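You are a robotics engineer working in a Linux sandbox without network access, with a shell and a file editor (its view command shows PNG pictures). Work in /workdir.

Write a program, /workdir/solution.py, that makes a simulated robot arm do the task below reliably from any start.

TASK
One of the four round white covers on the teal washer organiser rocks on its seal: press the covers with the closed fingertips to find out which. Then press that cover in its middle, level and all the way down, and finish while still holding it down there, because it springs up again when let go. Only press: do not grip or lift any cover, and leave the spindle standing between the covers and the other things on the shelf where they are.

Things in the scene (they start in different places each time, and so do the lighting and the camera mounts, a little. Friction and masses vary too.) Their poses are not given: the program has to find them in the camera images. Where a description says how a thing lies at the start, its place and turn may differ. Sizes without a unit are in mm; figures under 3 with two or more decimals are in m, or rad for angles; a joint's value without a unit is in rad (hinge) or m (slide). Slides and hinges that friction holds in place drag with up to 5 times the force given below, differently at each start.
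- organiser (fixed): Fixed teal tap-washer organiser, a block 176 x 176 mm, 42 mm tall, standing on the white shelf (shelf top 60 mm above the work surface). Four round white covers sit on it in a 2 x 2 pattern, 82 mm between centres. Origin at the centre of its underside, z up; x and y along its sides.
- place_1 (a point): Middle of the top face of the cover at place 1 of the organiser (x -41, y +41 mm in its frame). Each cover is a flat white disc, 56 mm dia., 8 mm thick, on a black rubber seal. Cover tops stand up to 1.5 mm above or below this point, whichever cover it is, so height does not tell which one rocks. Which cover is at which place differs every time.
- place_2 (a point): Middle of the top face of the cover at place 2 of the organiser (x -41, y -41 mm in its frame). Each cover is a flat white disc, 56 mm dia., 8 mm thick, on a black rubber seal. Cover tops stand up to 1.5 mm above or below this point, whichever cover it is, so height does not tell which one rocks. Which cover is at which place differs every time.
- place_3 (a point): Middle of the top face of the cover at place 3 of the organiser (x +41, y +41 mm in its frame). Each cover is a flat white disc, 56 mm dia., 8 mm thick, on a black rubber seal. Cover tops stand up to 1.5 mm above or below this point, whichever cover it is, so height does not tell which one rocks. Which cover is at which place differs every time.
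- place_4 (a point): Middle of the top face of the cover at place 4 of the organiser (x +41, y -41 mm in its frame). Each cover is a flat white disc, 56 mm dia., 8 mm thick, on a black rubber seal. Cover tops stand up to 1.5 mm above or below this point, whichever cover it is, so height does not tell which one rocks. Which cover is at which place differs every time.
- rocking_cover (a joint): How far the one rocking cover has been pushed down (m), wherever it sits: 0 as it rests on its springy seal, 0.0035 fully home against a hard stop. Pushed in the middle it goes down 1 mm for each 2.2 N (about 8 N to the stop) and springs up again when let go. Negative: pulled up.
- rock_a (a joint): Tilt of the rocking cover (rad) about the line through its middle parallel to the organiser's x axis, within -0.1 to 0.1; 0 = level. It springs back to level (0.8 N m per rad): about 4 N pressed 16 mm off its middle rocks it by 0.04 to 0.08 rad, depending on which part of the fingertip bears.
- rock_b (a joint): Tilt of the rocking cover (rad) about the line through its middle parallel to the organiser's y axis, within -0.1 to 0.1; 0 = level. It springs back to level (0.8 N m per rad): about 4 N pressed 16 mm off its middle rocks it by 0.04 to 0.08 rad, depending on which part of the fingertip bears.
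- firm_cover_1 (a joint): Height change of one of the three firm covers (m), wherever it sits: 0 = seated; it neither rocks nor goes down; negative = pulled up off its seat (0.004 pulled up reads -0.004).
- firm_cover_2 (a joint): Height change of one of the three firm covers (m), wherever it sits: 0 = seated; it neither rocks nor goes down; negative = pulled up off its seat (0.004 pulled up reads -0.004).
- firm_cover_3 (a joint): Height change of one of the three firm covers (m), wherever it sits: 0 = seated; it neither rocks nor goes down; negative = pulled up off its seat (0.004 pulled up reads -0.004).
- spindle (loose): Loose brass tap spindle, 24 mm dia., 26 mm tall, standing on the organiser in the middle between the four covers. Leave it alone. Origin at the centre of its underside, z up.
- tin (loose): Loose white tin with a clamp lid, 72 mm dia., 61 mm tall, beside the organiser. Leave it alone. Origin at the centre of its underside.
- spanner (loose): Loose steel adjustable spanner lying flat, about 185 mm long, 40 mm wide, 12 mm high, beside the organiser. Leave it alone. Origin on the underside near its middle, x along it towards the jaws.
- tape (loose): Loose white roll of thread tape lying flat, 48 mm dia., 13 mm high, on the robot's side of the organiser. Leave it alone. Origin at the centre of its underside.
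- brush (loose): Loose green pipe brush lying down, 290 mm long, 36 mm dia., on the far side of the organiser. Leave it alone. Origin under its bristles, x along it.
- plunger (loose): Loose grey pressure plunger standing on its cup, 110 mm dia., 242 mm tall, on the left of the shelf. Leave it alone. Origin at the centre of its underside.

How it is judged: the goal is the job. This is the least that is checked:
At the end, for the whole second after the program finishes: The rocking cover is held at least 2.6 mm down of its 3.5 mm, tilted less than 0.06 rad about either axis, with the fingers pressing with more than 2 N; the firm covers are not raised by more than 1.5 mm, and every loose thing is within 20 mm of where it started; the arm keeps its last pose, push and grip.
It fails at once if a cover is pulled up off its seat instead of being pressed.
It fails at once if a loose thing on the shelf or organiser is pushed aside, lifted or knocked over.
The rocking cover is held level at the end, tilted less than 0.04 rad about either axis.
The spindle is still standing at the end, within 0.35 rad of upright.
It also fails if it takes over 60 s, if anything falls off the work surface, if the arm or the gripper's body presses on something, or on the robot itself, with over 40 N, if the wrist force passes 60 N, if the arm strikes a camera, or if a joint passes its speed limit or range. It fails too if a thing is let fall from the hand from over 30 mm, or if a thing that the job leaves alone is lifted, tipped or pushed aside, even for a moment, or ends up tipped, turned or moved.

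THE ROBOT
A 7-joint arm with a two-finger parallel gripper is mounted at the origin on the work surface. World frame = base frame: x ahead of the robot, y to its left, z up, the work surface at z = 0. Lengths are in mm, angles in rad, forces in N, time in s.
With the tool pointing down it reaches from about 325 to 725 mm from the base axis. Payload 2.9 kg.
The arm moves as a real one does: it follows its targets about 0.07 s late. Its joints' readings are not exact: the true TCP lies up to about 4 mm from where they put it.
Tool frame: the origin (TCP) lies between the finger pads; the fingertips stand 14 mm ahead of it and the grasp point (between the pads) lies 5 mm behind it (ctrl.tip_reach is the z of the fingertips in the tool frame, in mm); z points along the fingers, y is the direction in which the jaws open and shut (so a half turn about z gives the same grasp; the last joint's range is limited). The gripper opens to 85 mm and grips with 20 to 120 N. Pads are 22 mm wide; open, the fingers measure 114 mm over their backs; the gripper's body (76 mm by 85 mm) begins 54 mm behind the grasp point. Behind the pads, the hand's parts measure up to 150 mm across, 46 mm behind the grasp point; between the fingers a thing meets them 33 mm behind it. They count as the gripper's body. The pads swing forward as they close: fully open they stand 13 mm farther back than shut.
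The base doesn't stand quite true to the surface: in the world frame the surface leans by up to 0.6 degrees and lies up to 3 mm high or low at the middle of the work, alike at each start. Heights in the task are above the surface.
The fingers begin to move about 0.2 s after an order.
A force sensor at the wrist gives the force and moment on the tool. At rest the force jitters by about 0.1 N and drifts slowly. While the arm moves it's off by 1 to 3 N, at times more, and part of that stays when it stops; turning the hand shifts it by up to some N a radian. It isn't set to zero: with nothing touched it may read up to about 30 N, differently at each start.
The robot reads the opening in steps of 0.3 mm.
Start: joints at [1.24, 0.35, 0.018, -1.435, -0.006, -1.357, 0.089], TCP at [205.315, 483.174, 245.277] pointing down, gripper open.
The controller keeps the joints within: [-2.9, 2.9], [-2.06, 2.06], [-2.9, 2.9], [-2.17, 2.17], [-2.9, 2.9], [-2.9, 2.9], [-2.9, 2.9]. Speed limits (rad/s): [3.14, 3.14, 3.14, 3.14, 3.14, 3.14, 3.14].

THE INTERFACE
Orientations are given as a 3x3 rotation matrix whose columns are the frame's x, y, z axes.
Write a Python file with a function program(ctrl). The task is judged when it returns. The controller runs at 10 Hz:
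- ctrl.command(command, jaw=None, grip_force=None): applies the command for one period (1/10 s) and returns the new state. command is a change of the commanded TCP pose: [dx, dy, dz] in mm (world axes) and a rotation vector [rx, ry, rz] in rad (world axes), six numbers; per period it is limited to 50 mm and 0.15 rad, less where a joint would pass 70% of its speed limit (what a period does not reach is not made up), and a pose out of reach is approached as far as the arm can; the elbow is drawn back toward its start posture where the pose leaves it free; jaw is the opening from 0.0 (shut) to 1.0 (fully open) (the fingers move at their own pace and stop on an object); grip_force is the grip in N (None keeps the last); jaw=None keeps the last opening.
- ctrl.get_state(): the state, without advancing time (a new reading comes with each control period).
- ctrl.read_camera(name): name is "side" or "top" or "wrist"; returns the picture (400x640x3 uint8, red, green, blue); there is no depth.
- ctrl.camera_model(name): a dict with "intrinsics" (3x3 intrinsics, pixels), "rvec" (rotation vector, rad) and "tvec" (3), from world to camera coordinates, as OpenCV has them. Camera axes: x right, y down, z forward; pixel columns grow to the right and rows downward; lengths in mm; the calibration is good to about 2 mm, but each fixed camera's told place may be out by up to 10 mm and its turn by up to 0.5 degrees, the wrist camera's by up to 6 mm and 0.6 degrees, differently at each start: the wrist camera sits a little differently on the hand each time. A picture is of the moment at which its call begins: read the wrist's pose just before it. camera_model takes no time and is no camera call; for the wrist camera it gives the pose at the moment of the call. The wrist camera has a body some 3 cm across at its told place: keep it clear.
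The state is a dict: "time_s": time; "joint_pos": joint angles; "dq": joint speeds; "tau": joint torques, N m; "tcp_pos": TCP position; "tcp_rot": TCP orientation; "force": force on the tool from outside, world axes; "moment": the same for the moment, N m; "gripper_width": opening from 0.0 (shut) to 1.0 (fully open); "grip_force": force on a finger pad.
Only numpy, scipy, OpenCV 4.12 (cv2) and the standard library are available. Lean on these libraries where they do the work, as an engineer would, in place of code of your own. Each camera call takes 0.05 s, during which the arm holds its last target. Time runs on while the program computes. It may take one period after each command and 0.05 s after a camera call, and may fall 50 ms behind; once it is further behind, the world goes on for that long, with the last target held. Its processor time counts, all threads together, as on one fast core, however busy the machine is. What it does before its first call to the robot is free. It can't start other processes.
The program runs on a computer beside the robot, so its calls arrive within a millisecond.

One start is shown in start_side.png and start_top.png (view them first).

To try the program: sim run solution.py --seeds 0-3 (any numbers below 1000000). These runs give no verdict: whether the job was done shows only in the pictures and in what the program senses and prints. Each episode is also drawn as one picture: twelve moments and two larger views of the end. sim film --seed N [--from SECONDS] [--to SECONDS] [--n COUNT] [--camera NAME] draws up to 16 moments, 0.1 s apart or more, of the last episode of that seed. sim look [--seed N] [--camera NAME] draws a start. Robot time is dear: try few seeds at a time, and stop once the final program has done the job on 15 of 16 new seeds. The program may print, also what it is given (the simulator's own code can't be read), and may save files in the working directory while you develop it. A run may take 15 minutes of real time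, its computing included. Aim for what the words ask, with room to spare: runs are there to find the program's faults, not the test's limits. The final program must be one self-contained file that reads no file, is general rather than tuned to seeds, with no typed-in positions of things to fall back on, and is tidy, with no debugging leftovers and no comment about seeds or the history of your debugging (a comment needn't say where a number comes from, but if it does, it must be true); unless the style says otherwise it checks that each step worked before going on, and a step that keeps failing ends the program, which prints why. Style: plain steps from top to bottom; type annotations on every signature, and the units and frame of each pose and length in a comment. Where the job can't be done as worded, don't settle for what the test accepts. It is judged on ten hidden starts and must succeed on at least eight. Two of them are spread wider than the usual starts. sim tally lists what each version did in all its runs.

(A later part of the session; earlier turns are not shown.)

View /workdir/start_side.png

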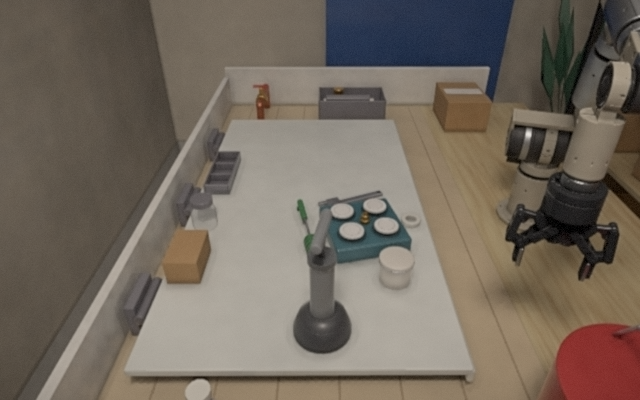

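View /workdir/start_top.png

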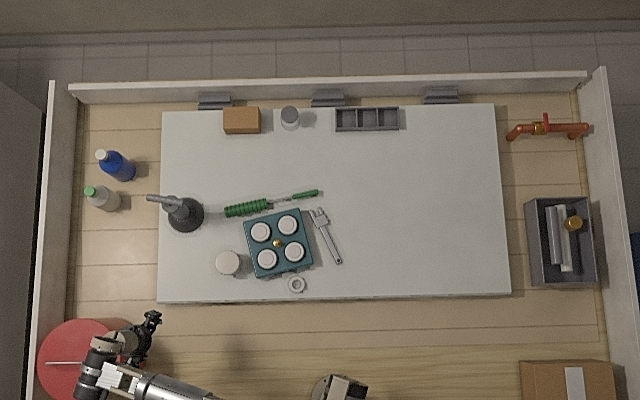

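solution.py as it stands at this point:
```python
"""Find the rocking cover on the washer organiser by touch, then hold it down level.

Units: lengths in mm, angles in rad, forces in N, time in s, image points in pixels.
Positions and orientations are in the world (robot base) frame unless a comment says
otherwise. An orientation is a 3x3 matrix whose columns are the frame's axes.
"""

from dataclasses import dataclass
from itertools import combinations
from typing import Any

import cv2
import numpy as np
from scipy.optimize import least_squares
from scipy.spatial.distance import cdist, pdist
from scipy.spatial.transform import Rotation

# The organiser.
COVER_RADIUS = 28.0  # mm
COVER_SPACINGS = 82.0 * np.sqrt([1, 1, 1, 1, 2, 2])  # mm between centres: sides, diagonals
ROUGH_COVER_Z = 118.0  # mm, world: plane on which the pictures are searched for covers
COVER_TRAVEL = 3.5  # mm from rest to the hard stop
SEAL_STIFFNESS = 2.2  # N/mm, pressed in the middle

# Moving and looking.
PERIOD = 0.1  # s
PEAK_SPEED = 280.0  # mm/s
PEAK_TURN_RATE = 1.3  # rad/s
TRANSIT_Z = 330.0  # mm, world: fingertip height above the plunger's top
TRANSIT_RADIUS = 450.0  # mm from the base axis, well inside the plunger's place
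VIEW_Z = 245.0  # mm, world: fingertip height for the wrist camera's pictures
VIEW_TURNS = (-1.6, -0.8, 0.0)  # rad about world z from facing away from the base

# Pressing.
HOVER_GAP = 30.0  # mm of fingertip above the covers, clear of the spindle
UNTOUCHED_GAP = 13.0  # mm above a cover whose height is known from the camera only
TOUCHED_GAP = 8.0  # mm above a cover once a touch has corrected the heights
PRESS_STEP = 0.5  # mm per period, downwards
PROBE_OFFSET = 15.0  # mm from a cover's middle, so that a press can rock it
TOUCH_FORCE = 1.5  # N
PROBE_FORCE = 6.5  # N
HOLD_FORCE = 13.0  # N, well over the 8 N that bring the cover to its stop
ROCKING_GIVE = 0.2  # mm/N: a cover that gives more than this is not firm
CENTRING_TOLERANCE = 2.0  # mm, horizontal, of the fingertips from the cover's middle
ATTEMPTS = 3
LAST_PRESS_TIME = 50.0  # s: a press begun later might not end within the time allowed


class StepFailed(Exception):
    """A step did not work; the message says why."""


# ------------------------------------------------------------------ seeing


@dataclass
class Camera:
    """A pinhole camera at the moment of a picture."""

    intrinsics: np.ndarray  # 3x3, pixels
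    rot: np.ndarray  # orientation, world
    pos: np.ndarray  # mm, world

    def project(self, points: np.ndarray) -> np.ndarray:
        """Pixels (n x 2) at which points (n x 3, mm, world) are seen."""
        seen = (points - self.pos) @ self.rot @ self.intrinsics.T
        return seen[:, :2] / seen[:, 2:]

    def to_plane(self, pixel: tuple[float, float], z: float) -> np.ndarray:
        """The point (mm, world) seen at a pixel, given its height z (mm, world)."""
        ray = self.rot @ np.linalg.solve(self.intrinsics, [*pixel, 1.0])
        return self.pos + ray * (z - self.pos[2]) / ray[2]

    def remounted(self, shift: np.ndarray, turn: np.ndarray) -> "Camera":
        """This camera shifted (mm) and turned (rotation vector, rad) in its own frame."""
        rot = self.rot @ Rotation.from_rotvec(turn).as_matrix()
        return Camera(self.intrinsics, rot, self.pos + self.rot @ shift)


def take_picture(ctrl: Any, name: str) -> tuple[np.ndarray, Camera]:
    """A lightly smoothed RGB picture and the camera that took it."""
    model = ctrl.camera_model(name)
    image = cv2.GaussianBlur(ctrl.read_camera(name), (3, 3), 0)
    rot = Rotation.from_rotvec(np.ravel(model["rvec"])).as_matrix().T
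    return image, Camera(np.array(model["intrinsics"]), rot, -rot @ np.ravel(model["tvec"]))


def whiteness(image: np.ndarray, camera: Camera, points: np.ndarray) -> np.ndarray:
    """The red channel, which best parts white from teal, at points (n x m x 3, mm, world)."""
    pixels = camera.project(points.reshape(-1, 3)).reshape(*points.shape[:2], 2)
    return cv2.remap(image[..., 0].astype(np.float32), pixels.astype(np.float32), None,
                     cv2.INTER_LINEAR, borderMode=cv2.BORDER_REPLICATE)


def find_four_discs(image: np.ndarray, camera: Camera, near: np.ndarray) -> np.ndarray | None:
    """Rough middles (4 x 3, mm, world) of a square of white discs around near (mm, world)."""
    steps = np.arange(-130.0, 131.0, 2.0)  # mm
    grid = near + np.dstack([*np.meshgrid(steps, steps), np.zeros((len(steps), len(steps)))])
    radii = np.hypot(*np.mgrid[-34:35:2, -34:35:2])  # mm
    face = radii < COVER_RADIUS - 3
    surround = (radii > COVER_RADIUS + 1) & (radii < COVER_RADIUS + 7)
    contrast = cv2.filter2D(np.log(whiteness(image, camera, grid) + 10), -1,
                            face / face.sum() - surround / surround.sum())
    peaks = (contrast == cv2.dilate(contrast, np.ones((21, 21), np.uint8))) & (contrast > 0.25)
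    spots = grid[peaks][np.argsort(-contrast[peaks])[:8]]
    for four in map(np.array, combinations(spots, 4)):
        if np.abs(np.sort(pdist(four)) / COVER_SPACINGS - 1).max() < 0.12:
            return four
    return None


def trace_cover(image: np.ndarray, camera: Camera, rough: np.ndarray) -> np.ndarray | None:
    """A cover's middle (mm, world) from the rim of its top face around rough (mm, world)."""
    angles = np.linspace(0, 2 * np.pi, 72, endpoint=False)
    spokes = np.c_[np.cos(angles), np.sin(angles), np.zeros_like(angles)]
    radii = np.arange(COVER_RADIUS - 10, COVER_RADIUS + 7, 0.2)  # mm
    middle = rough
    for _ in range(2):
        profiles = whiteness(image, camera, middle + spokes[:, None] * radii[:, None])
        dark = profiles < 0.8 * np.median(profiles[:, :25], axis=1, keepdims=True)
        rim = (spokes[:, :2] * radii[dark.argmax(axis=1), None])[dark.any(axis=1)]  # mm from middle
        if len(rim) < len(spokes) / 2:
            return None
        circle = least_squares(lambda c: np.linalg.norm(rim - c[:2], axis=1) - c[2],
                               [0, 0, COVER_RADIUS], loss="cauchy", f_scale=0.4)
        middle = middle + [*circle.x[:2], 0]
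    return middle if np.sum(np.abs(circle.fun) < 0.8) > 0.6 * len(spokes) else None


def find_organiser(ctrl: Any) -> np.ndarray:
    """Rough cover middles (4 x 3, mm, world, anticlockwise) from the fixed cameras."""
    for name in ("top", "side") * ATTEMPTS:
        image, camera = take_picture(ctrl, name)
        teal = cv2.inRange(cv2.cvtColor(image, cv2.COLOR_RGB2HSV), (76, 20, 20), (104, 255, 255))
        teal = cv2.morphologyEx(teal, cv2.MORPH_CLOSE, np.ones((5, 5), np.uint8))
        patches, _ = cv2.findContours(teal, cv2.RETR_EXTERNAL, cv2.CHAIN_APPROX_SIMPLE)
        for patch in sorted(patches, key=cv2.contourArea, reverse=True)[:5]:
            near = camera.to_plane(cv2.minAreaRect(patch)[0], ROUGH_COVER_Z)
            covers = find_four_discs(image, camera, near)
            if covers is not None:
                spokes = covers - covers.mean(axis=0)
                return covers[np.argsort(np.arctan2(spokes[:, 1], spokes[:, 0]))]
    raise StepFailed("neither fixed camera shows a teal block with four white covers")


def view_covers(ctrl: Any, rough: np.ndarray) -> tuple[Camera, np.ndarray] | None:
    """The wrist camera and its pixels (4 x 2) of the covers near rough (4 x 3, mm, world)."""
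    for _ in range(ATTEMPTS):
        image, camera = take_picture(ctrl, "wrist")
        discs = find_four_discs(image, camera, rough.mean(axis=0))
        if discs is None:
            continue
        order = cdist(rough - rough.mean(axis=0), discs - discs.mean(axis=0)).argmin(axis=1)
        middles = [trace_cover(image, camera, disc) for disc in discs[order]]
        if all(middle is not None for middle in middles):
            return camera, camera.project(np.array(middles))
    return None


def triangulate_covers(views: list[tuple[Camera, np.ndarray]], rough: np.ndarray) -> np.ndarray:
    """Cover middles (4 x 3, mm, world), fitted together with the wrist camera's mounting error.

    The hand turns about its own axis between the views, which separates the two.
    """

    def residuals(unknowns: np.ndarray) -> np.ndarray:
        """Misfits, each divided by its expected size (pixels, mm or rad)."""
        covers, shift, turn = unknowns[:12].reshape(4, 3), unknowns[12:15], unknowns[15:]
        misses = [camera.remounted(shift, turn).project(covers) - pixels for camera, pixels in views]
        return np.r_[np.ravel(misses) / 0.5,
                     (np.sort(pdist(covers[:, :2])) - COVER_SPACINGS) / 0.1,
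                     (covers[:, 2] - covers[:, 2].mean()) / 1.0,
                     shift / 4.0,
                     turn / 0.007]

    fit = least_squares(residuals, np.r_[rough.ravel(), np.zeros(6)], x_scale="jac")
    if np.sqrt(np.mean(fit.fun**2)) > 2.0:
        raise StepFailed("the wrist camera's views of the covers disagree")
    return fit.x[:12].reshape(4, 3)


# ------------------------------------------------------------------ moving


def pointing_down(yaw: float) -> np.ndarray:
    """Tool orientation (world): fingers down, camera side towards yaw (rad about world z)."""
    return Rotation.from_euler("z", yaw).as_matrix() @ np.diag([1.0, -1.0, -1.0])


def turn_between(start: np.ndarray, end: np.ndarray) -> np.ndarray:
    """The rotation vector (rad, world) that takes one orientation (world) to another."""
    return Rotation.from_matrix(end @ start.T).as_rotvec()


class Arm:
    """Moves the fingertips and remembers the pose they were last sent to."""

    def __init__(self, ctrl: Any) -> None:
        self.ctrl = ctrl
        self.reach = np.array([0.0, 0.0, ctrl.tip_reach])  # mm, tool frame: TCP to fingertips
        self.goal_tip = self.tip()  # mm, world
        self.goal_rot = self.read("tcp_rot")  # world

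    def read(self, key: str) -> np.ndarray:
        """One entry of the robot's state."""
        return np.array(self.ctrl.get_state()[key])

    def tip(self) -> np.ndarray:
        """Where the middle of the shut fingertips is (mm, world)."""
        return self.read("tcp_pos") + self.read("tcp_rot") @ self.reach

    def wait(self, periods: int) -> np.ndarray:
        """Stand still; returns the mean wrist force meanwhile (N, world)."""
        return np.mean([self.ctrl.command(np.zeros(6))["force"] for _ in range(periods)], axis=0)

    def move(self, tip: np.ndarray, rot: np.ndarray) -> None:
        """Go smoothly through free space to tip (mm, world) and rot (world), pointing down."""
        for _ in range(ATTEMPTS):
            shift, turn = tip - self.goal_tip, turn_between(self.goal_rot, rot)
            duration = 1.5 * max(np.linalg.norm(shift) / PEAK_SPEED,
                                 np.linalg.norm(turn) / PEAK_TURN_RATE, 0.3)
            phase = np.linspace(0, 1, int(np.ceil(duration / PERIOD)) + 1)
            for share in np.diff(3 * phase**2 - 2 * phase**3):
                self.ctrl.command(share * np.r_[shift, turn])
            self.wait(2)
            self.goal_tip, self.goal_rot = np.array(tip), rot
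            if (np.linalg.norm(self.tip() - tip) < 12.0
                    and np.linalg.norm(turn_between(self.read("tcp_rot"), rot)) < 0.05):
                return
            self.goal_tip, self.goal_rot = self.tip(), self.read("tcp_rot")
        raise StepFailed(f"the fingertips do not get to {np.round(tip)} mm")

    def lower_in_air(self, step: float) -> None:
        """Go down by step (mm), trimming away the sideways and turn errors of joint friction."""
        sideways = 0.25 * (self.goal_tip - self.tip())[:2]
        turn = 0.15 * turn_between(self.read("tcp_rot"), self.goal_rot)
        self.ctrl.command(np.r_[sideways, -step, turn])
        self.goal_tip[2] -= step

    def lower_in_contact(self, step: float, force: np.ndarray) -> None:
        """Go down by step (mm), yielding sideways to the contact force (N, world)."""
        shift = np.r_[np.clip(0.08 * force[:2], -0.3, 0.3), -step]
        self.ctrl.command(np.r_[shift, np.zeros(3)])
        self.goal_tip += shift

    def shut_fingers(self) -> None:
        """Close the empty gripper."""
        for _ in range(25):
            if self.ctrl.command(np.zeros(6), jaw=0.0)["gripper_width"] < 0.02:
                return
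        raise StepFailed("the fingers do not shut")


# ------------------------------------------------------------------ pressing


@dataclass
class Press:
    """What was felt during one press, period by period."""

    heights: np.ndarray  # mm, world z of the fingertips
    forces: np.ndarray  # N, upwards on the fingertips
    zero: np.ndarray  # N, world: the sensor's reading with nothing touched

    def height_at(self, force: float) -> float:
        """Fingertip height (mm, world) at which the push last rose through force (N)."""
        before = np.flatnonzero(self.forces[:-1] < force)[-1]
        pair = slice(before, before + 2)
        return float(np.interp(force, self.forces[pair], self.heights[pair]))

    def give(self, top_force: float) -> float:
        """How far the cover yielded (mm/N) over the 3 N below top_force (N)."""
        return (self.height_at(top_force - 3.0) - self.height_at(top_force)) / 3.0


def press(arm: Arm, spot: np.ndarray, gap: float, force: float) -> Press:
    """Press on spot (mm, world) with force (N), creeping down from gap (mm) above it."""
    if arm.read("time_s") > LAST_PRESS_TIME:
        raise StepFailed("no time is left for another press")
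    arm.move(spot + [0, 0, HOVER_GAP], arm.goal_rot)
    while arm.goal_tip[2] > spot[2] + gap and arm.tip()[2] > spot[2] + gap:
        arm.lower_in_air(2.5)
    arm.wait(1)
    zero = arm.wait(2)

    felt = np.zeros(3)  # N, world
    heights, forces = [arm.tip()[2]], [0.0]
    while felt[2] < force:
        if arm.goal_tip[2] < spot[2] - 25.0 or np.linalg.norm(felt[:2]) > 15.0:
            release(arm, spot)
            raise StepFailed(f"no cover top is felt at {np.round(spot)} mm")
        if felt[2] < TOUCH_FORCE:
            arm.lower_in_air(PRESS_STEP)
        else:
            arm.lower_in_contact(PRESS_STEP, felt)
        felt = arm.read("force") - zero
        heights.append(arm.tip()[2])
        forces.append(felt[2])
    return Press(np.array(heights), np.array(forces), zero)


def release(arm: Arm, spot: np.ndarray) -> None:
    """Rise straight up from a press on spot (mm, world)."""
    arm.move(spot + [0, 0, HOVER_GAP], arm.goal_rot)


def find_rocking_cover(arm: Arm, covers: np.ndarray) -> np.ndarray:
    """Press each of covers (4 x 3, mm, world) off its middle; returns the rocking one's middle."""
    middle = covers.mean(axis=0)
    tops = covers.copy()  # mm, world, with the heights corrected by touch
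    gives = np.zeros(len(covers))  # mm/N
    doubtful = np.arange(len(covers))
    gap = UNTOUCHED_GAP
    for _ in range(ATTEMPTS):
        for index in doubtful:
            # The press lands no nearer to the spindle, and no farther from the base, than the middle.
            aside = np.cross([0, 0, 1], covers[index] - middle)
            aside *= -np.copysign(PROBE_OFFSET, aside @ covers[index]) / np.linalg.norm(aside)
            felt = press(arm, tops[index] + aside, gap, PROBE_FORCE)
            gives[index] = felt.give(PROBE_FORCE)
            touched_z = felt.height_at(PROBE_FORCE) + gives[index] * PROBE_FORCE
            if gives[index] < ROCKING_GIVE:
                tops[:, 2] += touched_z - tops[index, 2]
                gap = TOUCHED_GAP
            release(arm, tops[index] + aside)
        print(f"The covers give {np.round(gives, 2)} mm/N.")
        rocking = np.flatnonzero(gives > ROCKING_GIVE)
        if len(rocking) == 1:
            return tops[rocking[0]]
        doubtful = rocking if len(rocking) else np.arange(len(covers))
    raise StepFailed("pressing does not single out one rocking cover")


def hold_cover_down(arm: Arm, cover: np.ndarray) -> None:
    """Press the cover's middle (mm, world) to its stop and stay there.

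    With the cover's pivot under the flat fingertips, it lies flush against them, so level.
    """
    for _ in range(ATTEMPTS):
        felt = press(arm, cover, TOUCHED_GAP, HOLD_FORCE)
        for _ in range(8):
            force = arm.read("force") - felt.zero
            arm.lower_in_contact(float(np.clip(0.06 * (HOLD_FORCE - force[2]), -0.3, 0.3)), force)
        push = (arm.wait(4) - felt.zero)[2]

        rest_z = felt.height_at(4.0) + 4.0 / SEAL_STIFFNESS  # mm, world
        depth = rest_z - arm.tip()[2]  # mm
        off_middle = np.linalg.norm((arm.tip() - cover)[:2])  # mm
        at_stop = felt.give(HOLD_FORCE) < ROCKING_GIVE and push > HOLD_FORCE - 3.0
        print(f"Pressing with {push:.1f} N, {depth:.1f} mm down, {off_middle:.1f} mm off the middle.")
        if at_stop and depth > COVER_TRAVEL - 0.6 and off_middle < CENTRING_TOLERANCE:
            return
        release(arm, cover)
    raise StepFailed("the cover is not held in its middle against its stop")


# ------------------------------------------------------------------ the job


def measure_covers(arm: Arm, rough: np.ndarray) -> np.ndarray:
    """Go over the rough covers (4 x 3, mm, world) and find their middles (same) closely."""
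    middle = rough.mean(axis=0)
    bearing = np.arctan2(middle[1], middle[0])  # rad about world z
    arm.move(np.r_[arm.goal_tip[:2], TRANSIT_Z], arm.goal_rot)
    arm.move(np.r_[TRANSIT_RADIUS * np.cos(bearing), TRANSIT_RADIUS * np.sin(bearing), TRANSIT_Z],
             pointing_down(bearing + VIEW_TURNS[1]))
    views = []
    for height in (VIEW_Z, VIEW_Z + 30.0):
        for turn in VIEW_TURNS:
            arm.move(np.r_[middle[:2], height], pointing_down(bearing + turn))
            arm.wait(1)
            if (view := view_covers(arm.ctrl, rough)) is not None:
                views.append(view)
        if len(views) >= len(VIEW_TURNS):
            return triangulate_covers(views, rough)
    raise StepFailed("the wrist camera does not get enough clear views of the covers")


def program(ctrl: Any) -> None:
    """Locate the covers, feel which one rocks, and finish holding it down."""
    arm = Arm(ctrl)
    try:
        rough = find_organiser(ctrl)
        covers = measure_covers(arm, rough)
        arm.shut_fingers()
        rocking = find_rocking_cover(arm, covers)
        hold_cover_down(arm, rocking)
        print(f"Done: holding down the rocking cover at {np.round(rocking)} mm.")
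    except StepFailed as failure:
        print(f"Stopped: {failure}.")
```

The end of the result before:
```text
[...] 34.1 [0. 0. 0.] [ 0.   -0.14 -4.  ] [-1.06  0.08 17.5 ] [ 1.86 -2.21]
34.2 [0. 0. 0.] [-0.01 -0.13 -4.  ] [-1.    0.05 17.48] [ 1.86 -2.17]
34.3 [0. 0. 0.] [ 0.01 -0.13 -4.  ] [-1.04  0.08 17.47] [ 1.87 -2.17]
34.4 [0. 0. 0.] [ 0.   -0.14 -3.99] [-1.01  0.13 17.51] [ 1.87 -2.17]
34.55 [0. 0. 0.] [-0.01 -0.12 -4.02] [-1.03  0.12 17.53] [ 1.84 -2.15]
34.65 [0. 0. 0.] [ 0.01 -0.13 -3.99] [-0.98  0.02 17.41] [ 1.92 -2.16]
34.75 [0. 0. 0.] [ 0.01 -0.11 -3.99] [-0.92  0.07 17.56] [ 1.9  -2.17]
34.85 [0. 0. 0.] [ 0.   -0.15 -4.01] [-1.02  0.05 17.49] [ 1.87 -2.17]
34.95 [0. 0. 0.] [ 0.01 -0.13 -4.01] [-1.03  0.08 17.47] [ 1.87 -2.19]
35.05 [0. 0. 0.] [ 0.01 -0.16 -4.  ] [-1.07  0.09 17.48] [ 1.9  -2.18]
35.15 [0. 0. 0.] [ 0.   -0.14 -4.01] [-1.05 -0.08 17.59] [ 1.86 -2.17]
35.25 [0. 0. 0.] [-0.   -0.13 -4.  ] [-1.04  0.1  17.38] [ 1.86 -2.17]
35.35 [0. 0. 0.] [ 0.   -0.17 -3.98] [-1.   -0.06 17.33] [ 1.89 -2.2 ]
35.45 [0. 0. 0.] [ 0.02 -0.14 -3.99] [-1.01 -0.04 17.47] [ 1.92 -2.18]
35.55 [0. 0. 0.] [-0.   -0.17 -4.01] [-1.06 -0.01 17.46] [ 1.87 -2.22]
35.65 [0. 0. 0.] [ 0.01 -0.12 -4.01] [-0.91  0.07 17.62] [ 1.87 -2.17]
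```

```bash
cd /workdir; cat > a4.py <<'E'
import pickle,sys,glob,numpy as np,cv2
from solution import *
np.set_printoptions(precision=3,suppress=True,linewidth=200)
def cam(m):
    R=Rotation.from_rotvec(np.ravel(m['rvec'])).as_matrix().T; return Camera(np.array(m['intrinsics']),R,-R@np.ravel(m['tvec']))
tiles=[]
for f in sys.argv[1:]:
    log,ims,COV=pickle.load(open(f,'rb'))
    # mount correction
    V=[]
    for n,m,s,im in [i for i in ims[:-2] if i[0]=='wrist']:
        c=cam(m); im=cv2.GaussianBlur(im,(3,3),0); d=find_four_discs(im,c,np.r_[COV[0].mean(0)[:2],118])
        if d is None: continue
        d=d[cdist(COV[0],d).argmin(1)]; t=[trace_cover(im,c,k) for k in d]
        if all(k is not None for k in t): V.append((c,c.project(np.array(t))))
    x=least_squares(lambda x:np.r_[np.ravel([c.remounted(x[:3],x[3:]).project(COV[0])-u for c,u in V]),x[:3]/8,x[3:]/.014],np.zeros(6),x_scale='jac').x
    n,m,s,im=ims[-1]; c=cam(m).remounted(x[:3],x[3:]); im2=cv2.GaussianBlur(cv2.addWeighted(im,.5,ims[-2][3],.5,0),(3,3),0)
    k=cdist([COV[1]],COV[0]).argmin(); p=COV[0][k]-[0,0,3.5]; T=s['tcp_rot']; ex=T[:,0]*[1,1,0]; ey=np.cross([0,0,1],ex)
    g=np.arange(40,-40,-.25); grid=p+g[:,None,None]*ex+g[None,:,None]*ey
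    px=c.project(grid.reshape(-1,3)).reshape(320,320,2).astype(np.float32); t=cv2.remap(im,px,None,cv2.INTER_CUBIC)[...,::-1].copy()
    cv2.circle(t,(160,160),112,(0,0,255),1); cv2.rectangle(t,(160-30,160-44),(160+30,160+44),(0,255,0),1); cv2.putText(t,f[4:-4],(5,15),0,.5,(0,255,255)); tiles.append(t)
    # where does the spindle stand, and did the push hold
    F=np.array([l[1]['force'][2] for l in log[-12:]]); Z=np.array([l[1]['tcp_pos'][2] for l in log[-12:]])
    # ring (groove) and rim are compared with the level prediction
    a=np.radians(np.arange(-105,106,3)); sp=np.cos(a)[:,None]*ex+np.sin(a)[:,None]*ey; r=np.arange(23,34,.05)
    pr=whiteness(im2,c,p+sp[:,None]*r[:,None]); e=r[(pr<.8*np.median(pr[:,:40],1,keepdims=True)).argmax(1)]
    A=np.c_[np.ones_like(a),np.cos(a),np.sin(a)]; q=least_squares(lambda q:A@q-e,[28,0,0],loss='cauchy',f_scale=.3).x
    print(f,'mount',x[:3],'rim r,dx,dy',q,'dF %.2f dz %.2f'%(np.ptp(F),np.ptp(Z)),'tool tilt',T[:2,2])
while len(tiles)%4: tiles.append(tiles[0]*0)
cv2.imwrite('m.png',np.vstack([np.hstack(tiles[i:i+4]) for i in range(0,len(tiles),4)]))
E
python3 a4.py d/r_*.pkl
```

View /workdir/m.png

```text
d/r_568_-69.pkl mount [-1.017 -3.241 -0.977] rim r,dx,dy [27.669 -1.528  0.345] dF 0.29 dz 0.04 tool tilt [ 0.002 -0.002]
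d/r_585_169.pkl mount [ 3.297 -1.284 -0.318] rim r,dx,dy [27.237  0.755 -0.606] dF 0.31 dz 0.04 tool tilt [ 0.003 -0.001]
d/r_597_-128.pkl mount [0.289 0.396 0.237] rim r,dx,dy [26.601  1.875 -0.552] dF 0.44 dz 0.04 tool tilt [ 0.002 -0.001]
```

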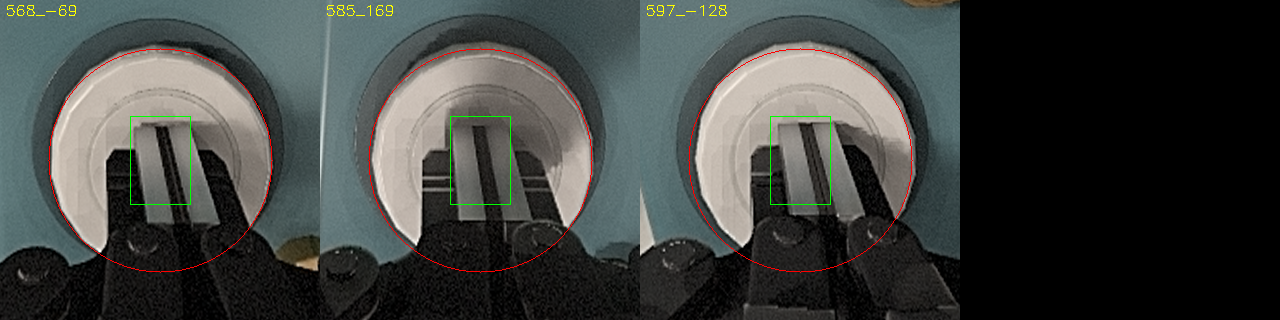

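```bash
cd /workdir; (cat solution.py; cat <<'E'

HOVER_GAP=5.0; LAST_PRESS_TIME=58
def program(ctrl):
    arm=Arm(ctrl); covers=measure_covers(arm,find_organiser(ctrl)); arm.shut_fingers()
    c=covers[2]; arm.move(c+[0,0,30],arm.goal_rot); ex=arm.goal_rot[:,0]; ey=arm.goal_rot[:,1]
    for a,b in [(0,0),(8,0),(-8,0),(14,0),(-14,0),(18,0),(-18,0),(0,5),(0,-5),(0,10),(0,-10),(0,14),(0,-14)]:
        p=c+a*ex+b*ey; f=press(arm,p,3.0,13.0); d=arm.tip()-c
        print((a,b),'at %.1f %.1f'%(d@ex,d@ey),'z@2,6,12: %.2f %.2f %.2f'%tuple(f.height_at(k)-c[2] for k in (2,6,12)))
        arm.move(p+[0,0,7],arm.goal_rot)
E
) > p3.py; sim run p3.py --seeds 1
```

```text
seed 1: ran (60.5 s)
  peaks (forces smoothed over 0.04 s; joint_speed as a share of its limit): {'wrist_N': 16.04, 'joint_speed': 0.36}
  printed:
    (0, 0) at 0.6 0.8 z@2,6,12: -0.83 -2.77 -3.87
    (8, 0) at 8.0 1.2 z@2,6,12: -0.95 -3.03 -4.12
    (-8, 0) at -8.3 0.0 z@2,6,12: -0.95 -2.98 -4.06
    (14, 0) at 14.1 -0.1 z@2,6,12: -1.01 -3.27 -4.88
    (-14, 0) at -14.5 0.2 z@2,6,12: -1.28 -3.41 -4.93
    (18, 0) at 18.1 0.1 z@2,6,12: -1.35 -3.91 -5.35
    (-18, 0) at -18.5 0.1 z@2,6,12: -1.30 -4.01 -5.35
    (0, 5) at -0.3 4.7 z@2,6,12: -0.90 -2.85 -3.91
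    (0, -5) at -0.4 -3.8 z@2,6,12: -0.82 -2.85 -3.97
    (0, 10) at -0.3 12.3 z@2,6,12: -0.95 -3.11 -4.64
    (0, -10) at 0.0 -10.3 z@2,6,12: -1.20 -3.08 -4.52
    (0, 14) at -0.2 15.2 z@2,6,12: -1.01 -3.48 -5.06
    (0, -14) at -0.1 -14.5 z@2,6,12: -1.26 -3.51 -5.18
seed 1 drawn, picture: /workdir/pics/film_7_1.png
1 run
```

```bash
cd /workdir; for s in $(seq 10 39); do sim look --seed $s --camera top; done >/dev/null; cat > a5.py <<'E'
import pickle,glob,numpy as np,cv2
from solution import *
P=pickle.load(open('d/p0.pkl','rb'))
class C:
    def __init__(s,top,side): s.im={'top':top,'side':side}; s.n=0
    def camera_model(s,n): return P[n][0]
    def read_camera(s,n): s.n+=1; return s.im[n]
blank=np.zeros((400,640,3),np.uint8); T=[]
for i in range(8,38):
    im=cv2.imread(f'pics/look_{i}.png'); c=C(im[...,::-1].copy(),blank); T.append(im[110:310,130:450])
    try: r=find_organiser(c); print(i+2,r.mean(0).round(),np.linalg.norm(r[:,:2],axis=1).max().round(),c.n)
    except StepFailed as e: print(i+2,e)
cv2.imwrite('m.png',np.vstack([np.hstack(T[i:i+5]) for i in range(0,30,5)]))
try: print('side',find_organiser(C(blank,P['side'][1])))
except StepFailed as e: print(e)
E
python3 a5.py
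```

View /workdir/m.png

```text
10 [516.  15. 118.] 562.0 1
11 [488. -96. 118.] 547.0 1
12 [610.  69. 118.] 671.0 1
13 [511.  96. 118.] 572.0 1
14 [ 543. -119.  118.] 601.0 1
15 [638.  40. 118.] 689.0 1
16 [530.  37. 118.] 575.0 1
17 [ 606. -101.  118.] 666.0 1
18 [655. 142. 118.] 718.0 1
19 [520. 121. 118.] 591.0 1
20 [526. -24. 118.] 575.0 1
21 [574. 157. 118.] 648.0 1
22 [576.  28. 118.] 634.0 1
23 [542. 154. 118.] 621.0 1
24 [590.   5. 118.] 639.0 1
25 [ 615. -189.  118.] 688.0 1
26 [571. -71. 118.] 628.0 1
27 [507. -60. 118.] 566.0 1
28 [466.  86. 118.] 525.0 1
29 [499. -18. 118.] 555.0 1
30 [593. -36. 118.] 637.0 1
31 [487. -59. 118.] 539.0 1
32 [490. 145. 118.] 562.0 1
33 [602. -22. 118.] 647.0 1
34 [595.  51. 118.] 639.0 1
35 [470. -91. 118.] 534.0 1
36 [512.  11. 118.] 561.0 1
37 [591. -85. 118.] 641.0 1
38 [ 481. -171.  118.] 558.0 1
39 [486.  74. 118.] 545.0 1
side [[551.00375041 134.57384182 118.        ]
 [631.00375041 154.57384182 118.        ]
 [615.00375041 226.57384182 118.        ]
 [533.00375041 206.57384182 118.        ]]
```

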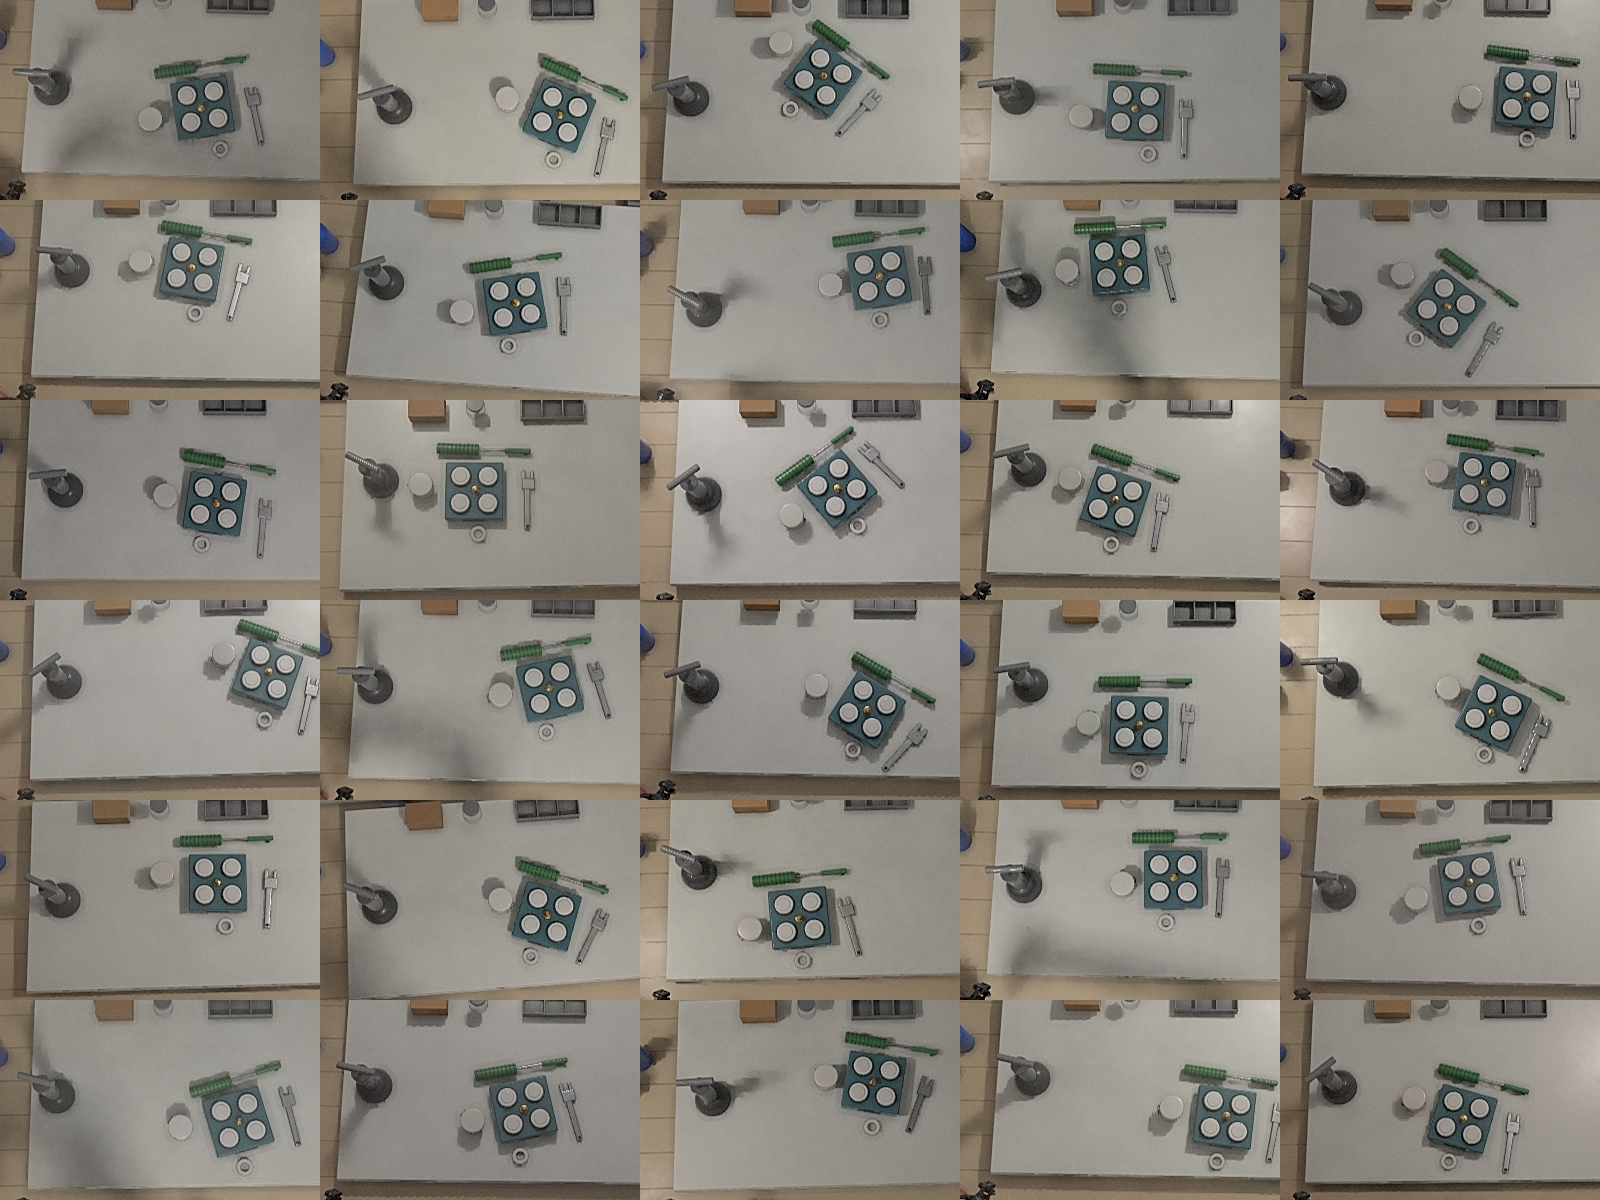

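```bash
cd /workdir; python3 - <<'E'
s=open('solution.py').read()
s=s.replace('''def trace_cover(''','''def circle_misfit(circle: np.ndarray, points: np.ndarray) -> np.ndarray:
    """How far points (n x 2, mm) lie outside a circle (x, y, radius; mm, same frame)."""
    return np.linalg.norm(points - circle[:2], axis=1) - circle[2]


def trace_cover(''')
s=s.replace('''least_squares(lambda c: np.linalg.norm(rim - c[:2], axis=1) - c[2],
                               [0, 0, COVER_RADIUS], loss="cauchy", f_scale=0.4)''','''least_squares(circle_misfit, [0, 0, COVER_RADIUS], args=(rim,),
                               loss="cauchy", f_scale=0.4)''')
s=s.replace("# The press lands no nearer to the spindle, and no farther from the base, than the middle.","# Offset (mm, world) across the line to the spindle, on the side nearer the base.")
s=s.replace('''touched_z = felt.height_at(PROBE_FORCE) + gives[index] * PROBE_FORCE
            if gives[index] < ROCKING_GIVE:
                tops[:, 2] += touched_z - tops[index, 2]
''','''if gives[index] < ROCKING_GIVE:
                tops[:, 2] += felt.height_at(TOUCH_FORCE) - tops[index, 2]
''').replace("            touched_z","XX")
s=s.replace('''        for _ in range(8):
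            force = arm.read("force") - felt.zero
''','''        for _ in range(8):  # Stop the push from growing, and ease off any sideways drag.
            force = arm.read("force") - felt.zero  # N, world
''').replace("push = (arm.wait(4) - felt.zero)[2]","push = (arm.wait(4) - felt.zero)[2]  # N")
s=s.replace("felt.height_at(TOUCH_FORCE) - tops","felt.height_at(PROBE_FORCE) - tops")
s=s.replace("    middle = covers.mean(axis=0)\n    tops","    middle = covers.mean(axis=0)  # mm, world\n    tops").replace("    middle = rough.mean(axis=0)\n","    middle = rough.mean(axis=0)  # mm, world\n")
open('solution.py','w').write(s)
E
grep -n "XX" solution.py; rm d/r_*; cat solution.py wrap.txt > dev.py; sim run dev.py --seeds 18,25,28,38 && python3 a4.py d/r_*.pkl
```

View /workdir/m.png

```text
seed 18: ran (38.0 s)
  peaks (forces smoothed over 0.04 s; joint_speed as a share of its limit): {'wrist_N': 17.48, 'joint_speed': 0.36}
  printed:
    views 3 covers [[599.7, 99.9, 123.5], [681.3, 108.6, 124.0], [672.5, 190.2, 124.1], [591.0, 181.4, 123.5]] rough err [-2.5  6.1 -5.8]
    The covers give [0.02 0.02 0.03 0.63] mm/N.
    Pressing with 17.6 N, 4.0 mm down, 0.5 mm off the middle.
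    Done: holding down the rocking cover at [591. 181. 119.] mm.
    end 35.4 d/r_636_145.pkl
seed 25: ran (37.5 s)
  peaks (forces smoothed over 0.04 s; joint_speed as a share of its limit): {'wrist_N': 14.98, 'joint_speed': 0.36}
  printed:
    views 3 covers [[552.1, -231.7, 117.2], [628.0, -262.7, 118.0], [659.0, -186.8, 118.9], [583.1, -155.8, 118.9]] rough err [-13.2   2.7  -0.3]
    The covers give [0.01 0.01 0.63 0.02] mm/N.
    Pressing with 13.9 N, 3.9 mm down, 0.4 mm off the middle.
    Done: holding down the rocking cover at [ 659. -187.  120.] mm.
    end 34.9 d/r_605_-209.pkl
seed 28: ran (36.6 s)
  peaks (forces smoothed over 0.04 s; joint_speed as a share of its limit): {'wrist_N': 22.03, 'joint_speed': 0.37}
  printed:
    views 3 covers [[445.7, 41.4, 117.0], [527.7, 39.4, 116.8], [529.7, 121.3, 116.9], [447.7, 123.4, 117.1]] rough err [-6.6 11.4  1.1]
    The covers give [0.02 0.55 0.02 0.01] mm/N.
    Pressing with 20.1 N, 4.1 mm down, 0.1 mm off the middle.
    Done: holding down the rocking cover at [528.  39. 121.] mm.
    end 34.0 d/r_487_81.pkl
seed 38: ran (38.5 s)
  peaks (forces smoothed over 0.04 s; joint_speed as a share of its limit): {'wrist_N': 19.96, 'joint_speed': 0.37}
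  printed:
    views 3 covers [[435.5, -210.4, 118.4], [516.7, -221.6, 119.1], [527.9, -140.4, 119.4], [446.7, -129.2, 119.9]] rough err [ 4.5  9.3 -1.2]
    The covers give [0.48 0.02 0.02 0.01] mm/N.
    Pressing with 18.7 N, 3.8 mm down, 0.1 mm off the middle.
    Done: holding down the rocking cover at [ 435. -210.  118.] mm.
    end 35.9 d/r_481_-175.pkl
seed 18 drawn, picture: /workdir/pics/film_11_18.png
seed 25 drawn, picture: /workdir/pics/film_11_25.png
seed 28 drawn, picture: /workdir/pics/film_11_28.png
seed 38 drawn, picture: /workdir/pics/film_11_38.png
4 run
d/r_481_-175.pkl mount [-0.783 -1.64  -0.541] rim r,dx,dy [26.891  1.76  -1.427] dF 0.39 dz 0.04 tool tilt [-0.002 -0.005]
d/r_487_81.pkl mount [2.223 3.388 1.103] rim r,dx,dy [26.503  1.198 -0.615] dF 1.25 dz 0.03 tool tilt [ 0.001 -0.002]
d/r_605_-209.pkl mount [ 3.59  -0.824 -0.193] rim r,dx,dy [26.846  0.311 -0.917] dF 0.21 dz 0.03 tool tilt [0.003 0.001]
d/r_636_145.pkl mount [-1.154 -2.991 -0.964] rim r,dx,dy [26.968  0.354 -0.273] dF 0.33 dz 0.05 tool tilt [ 0.003 -0.001]
```

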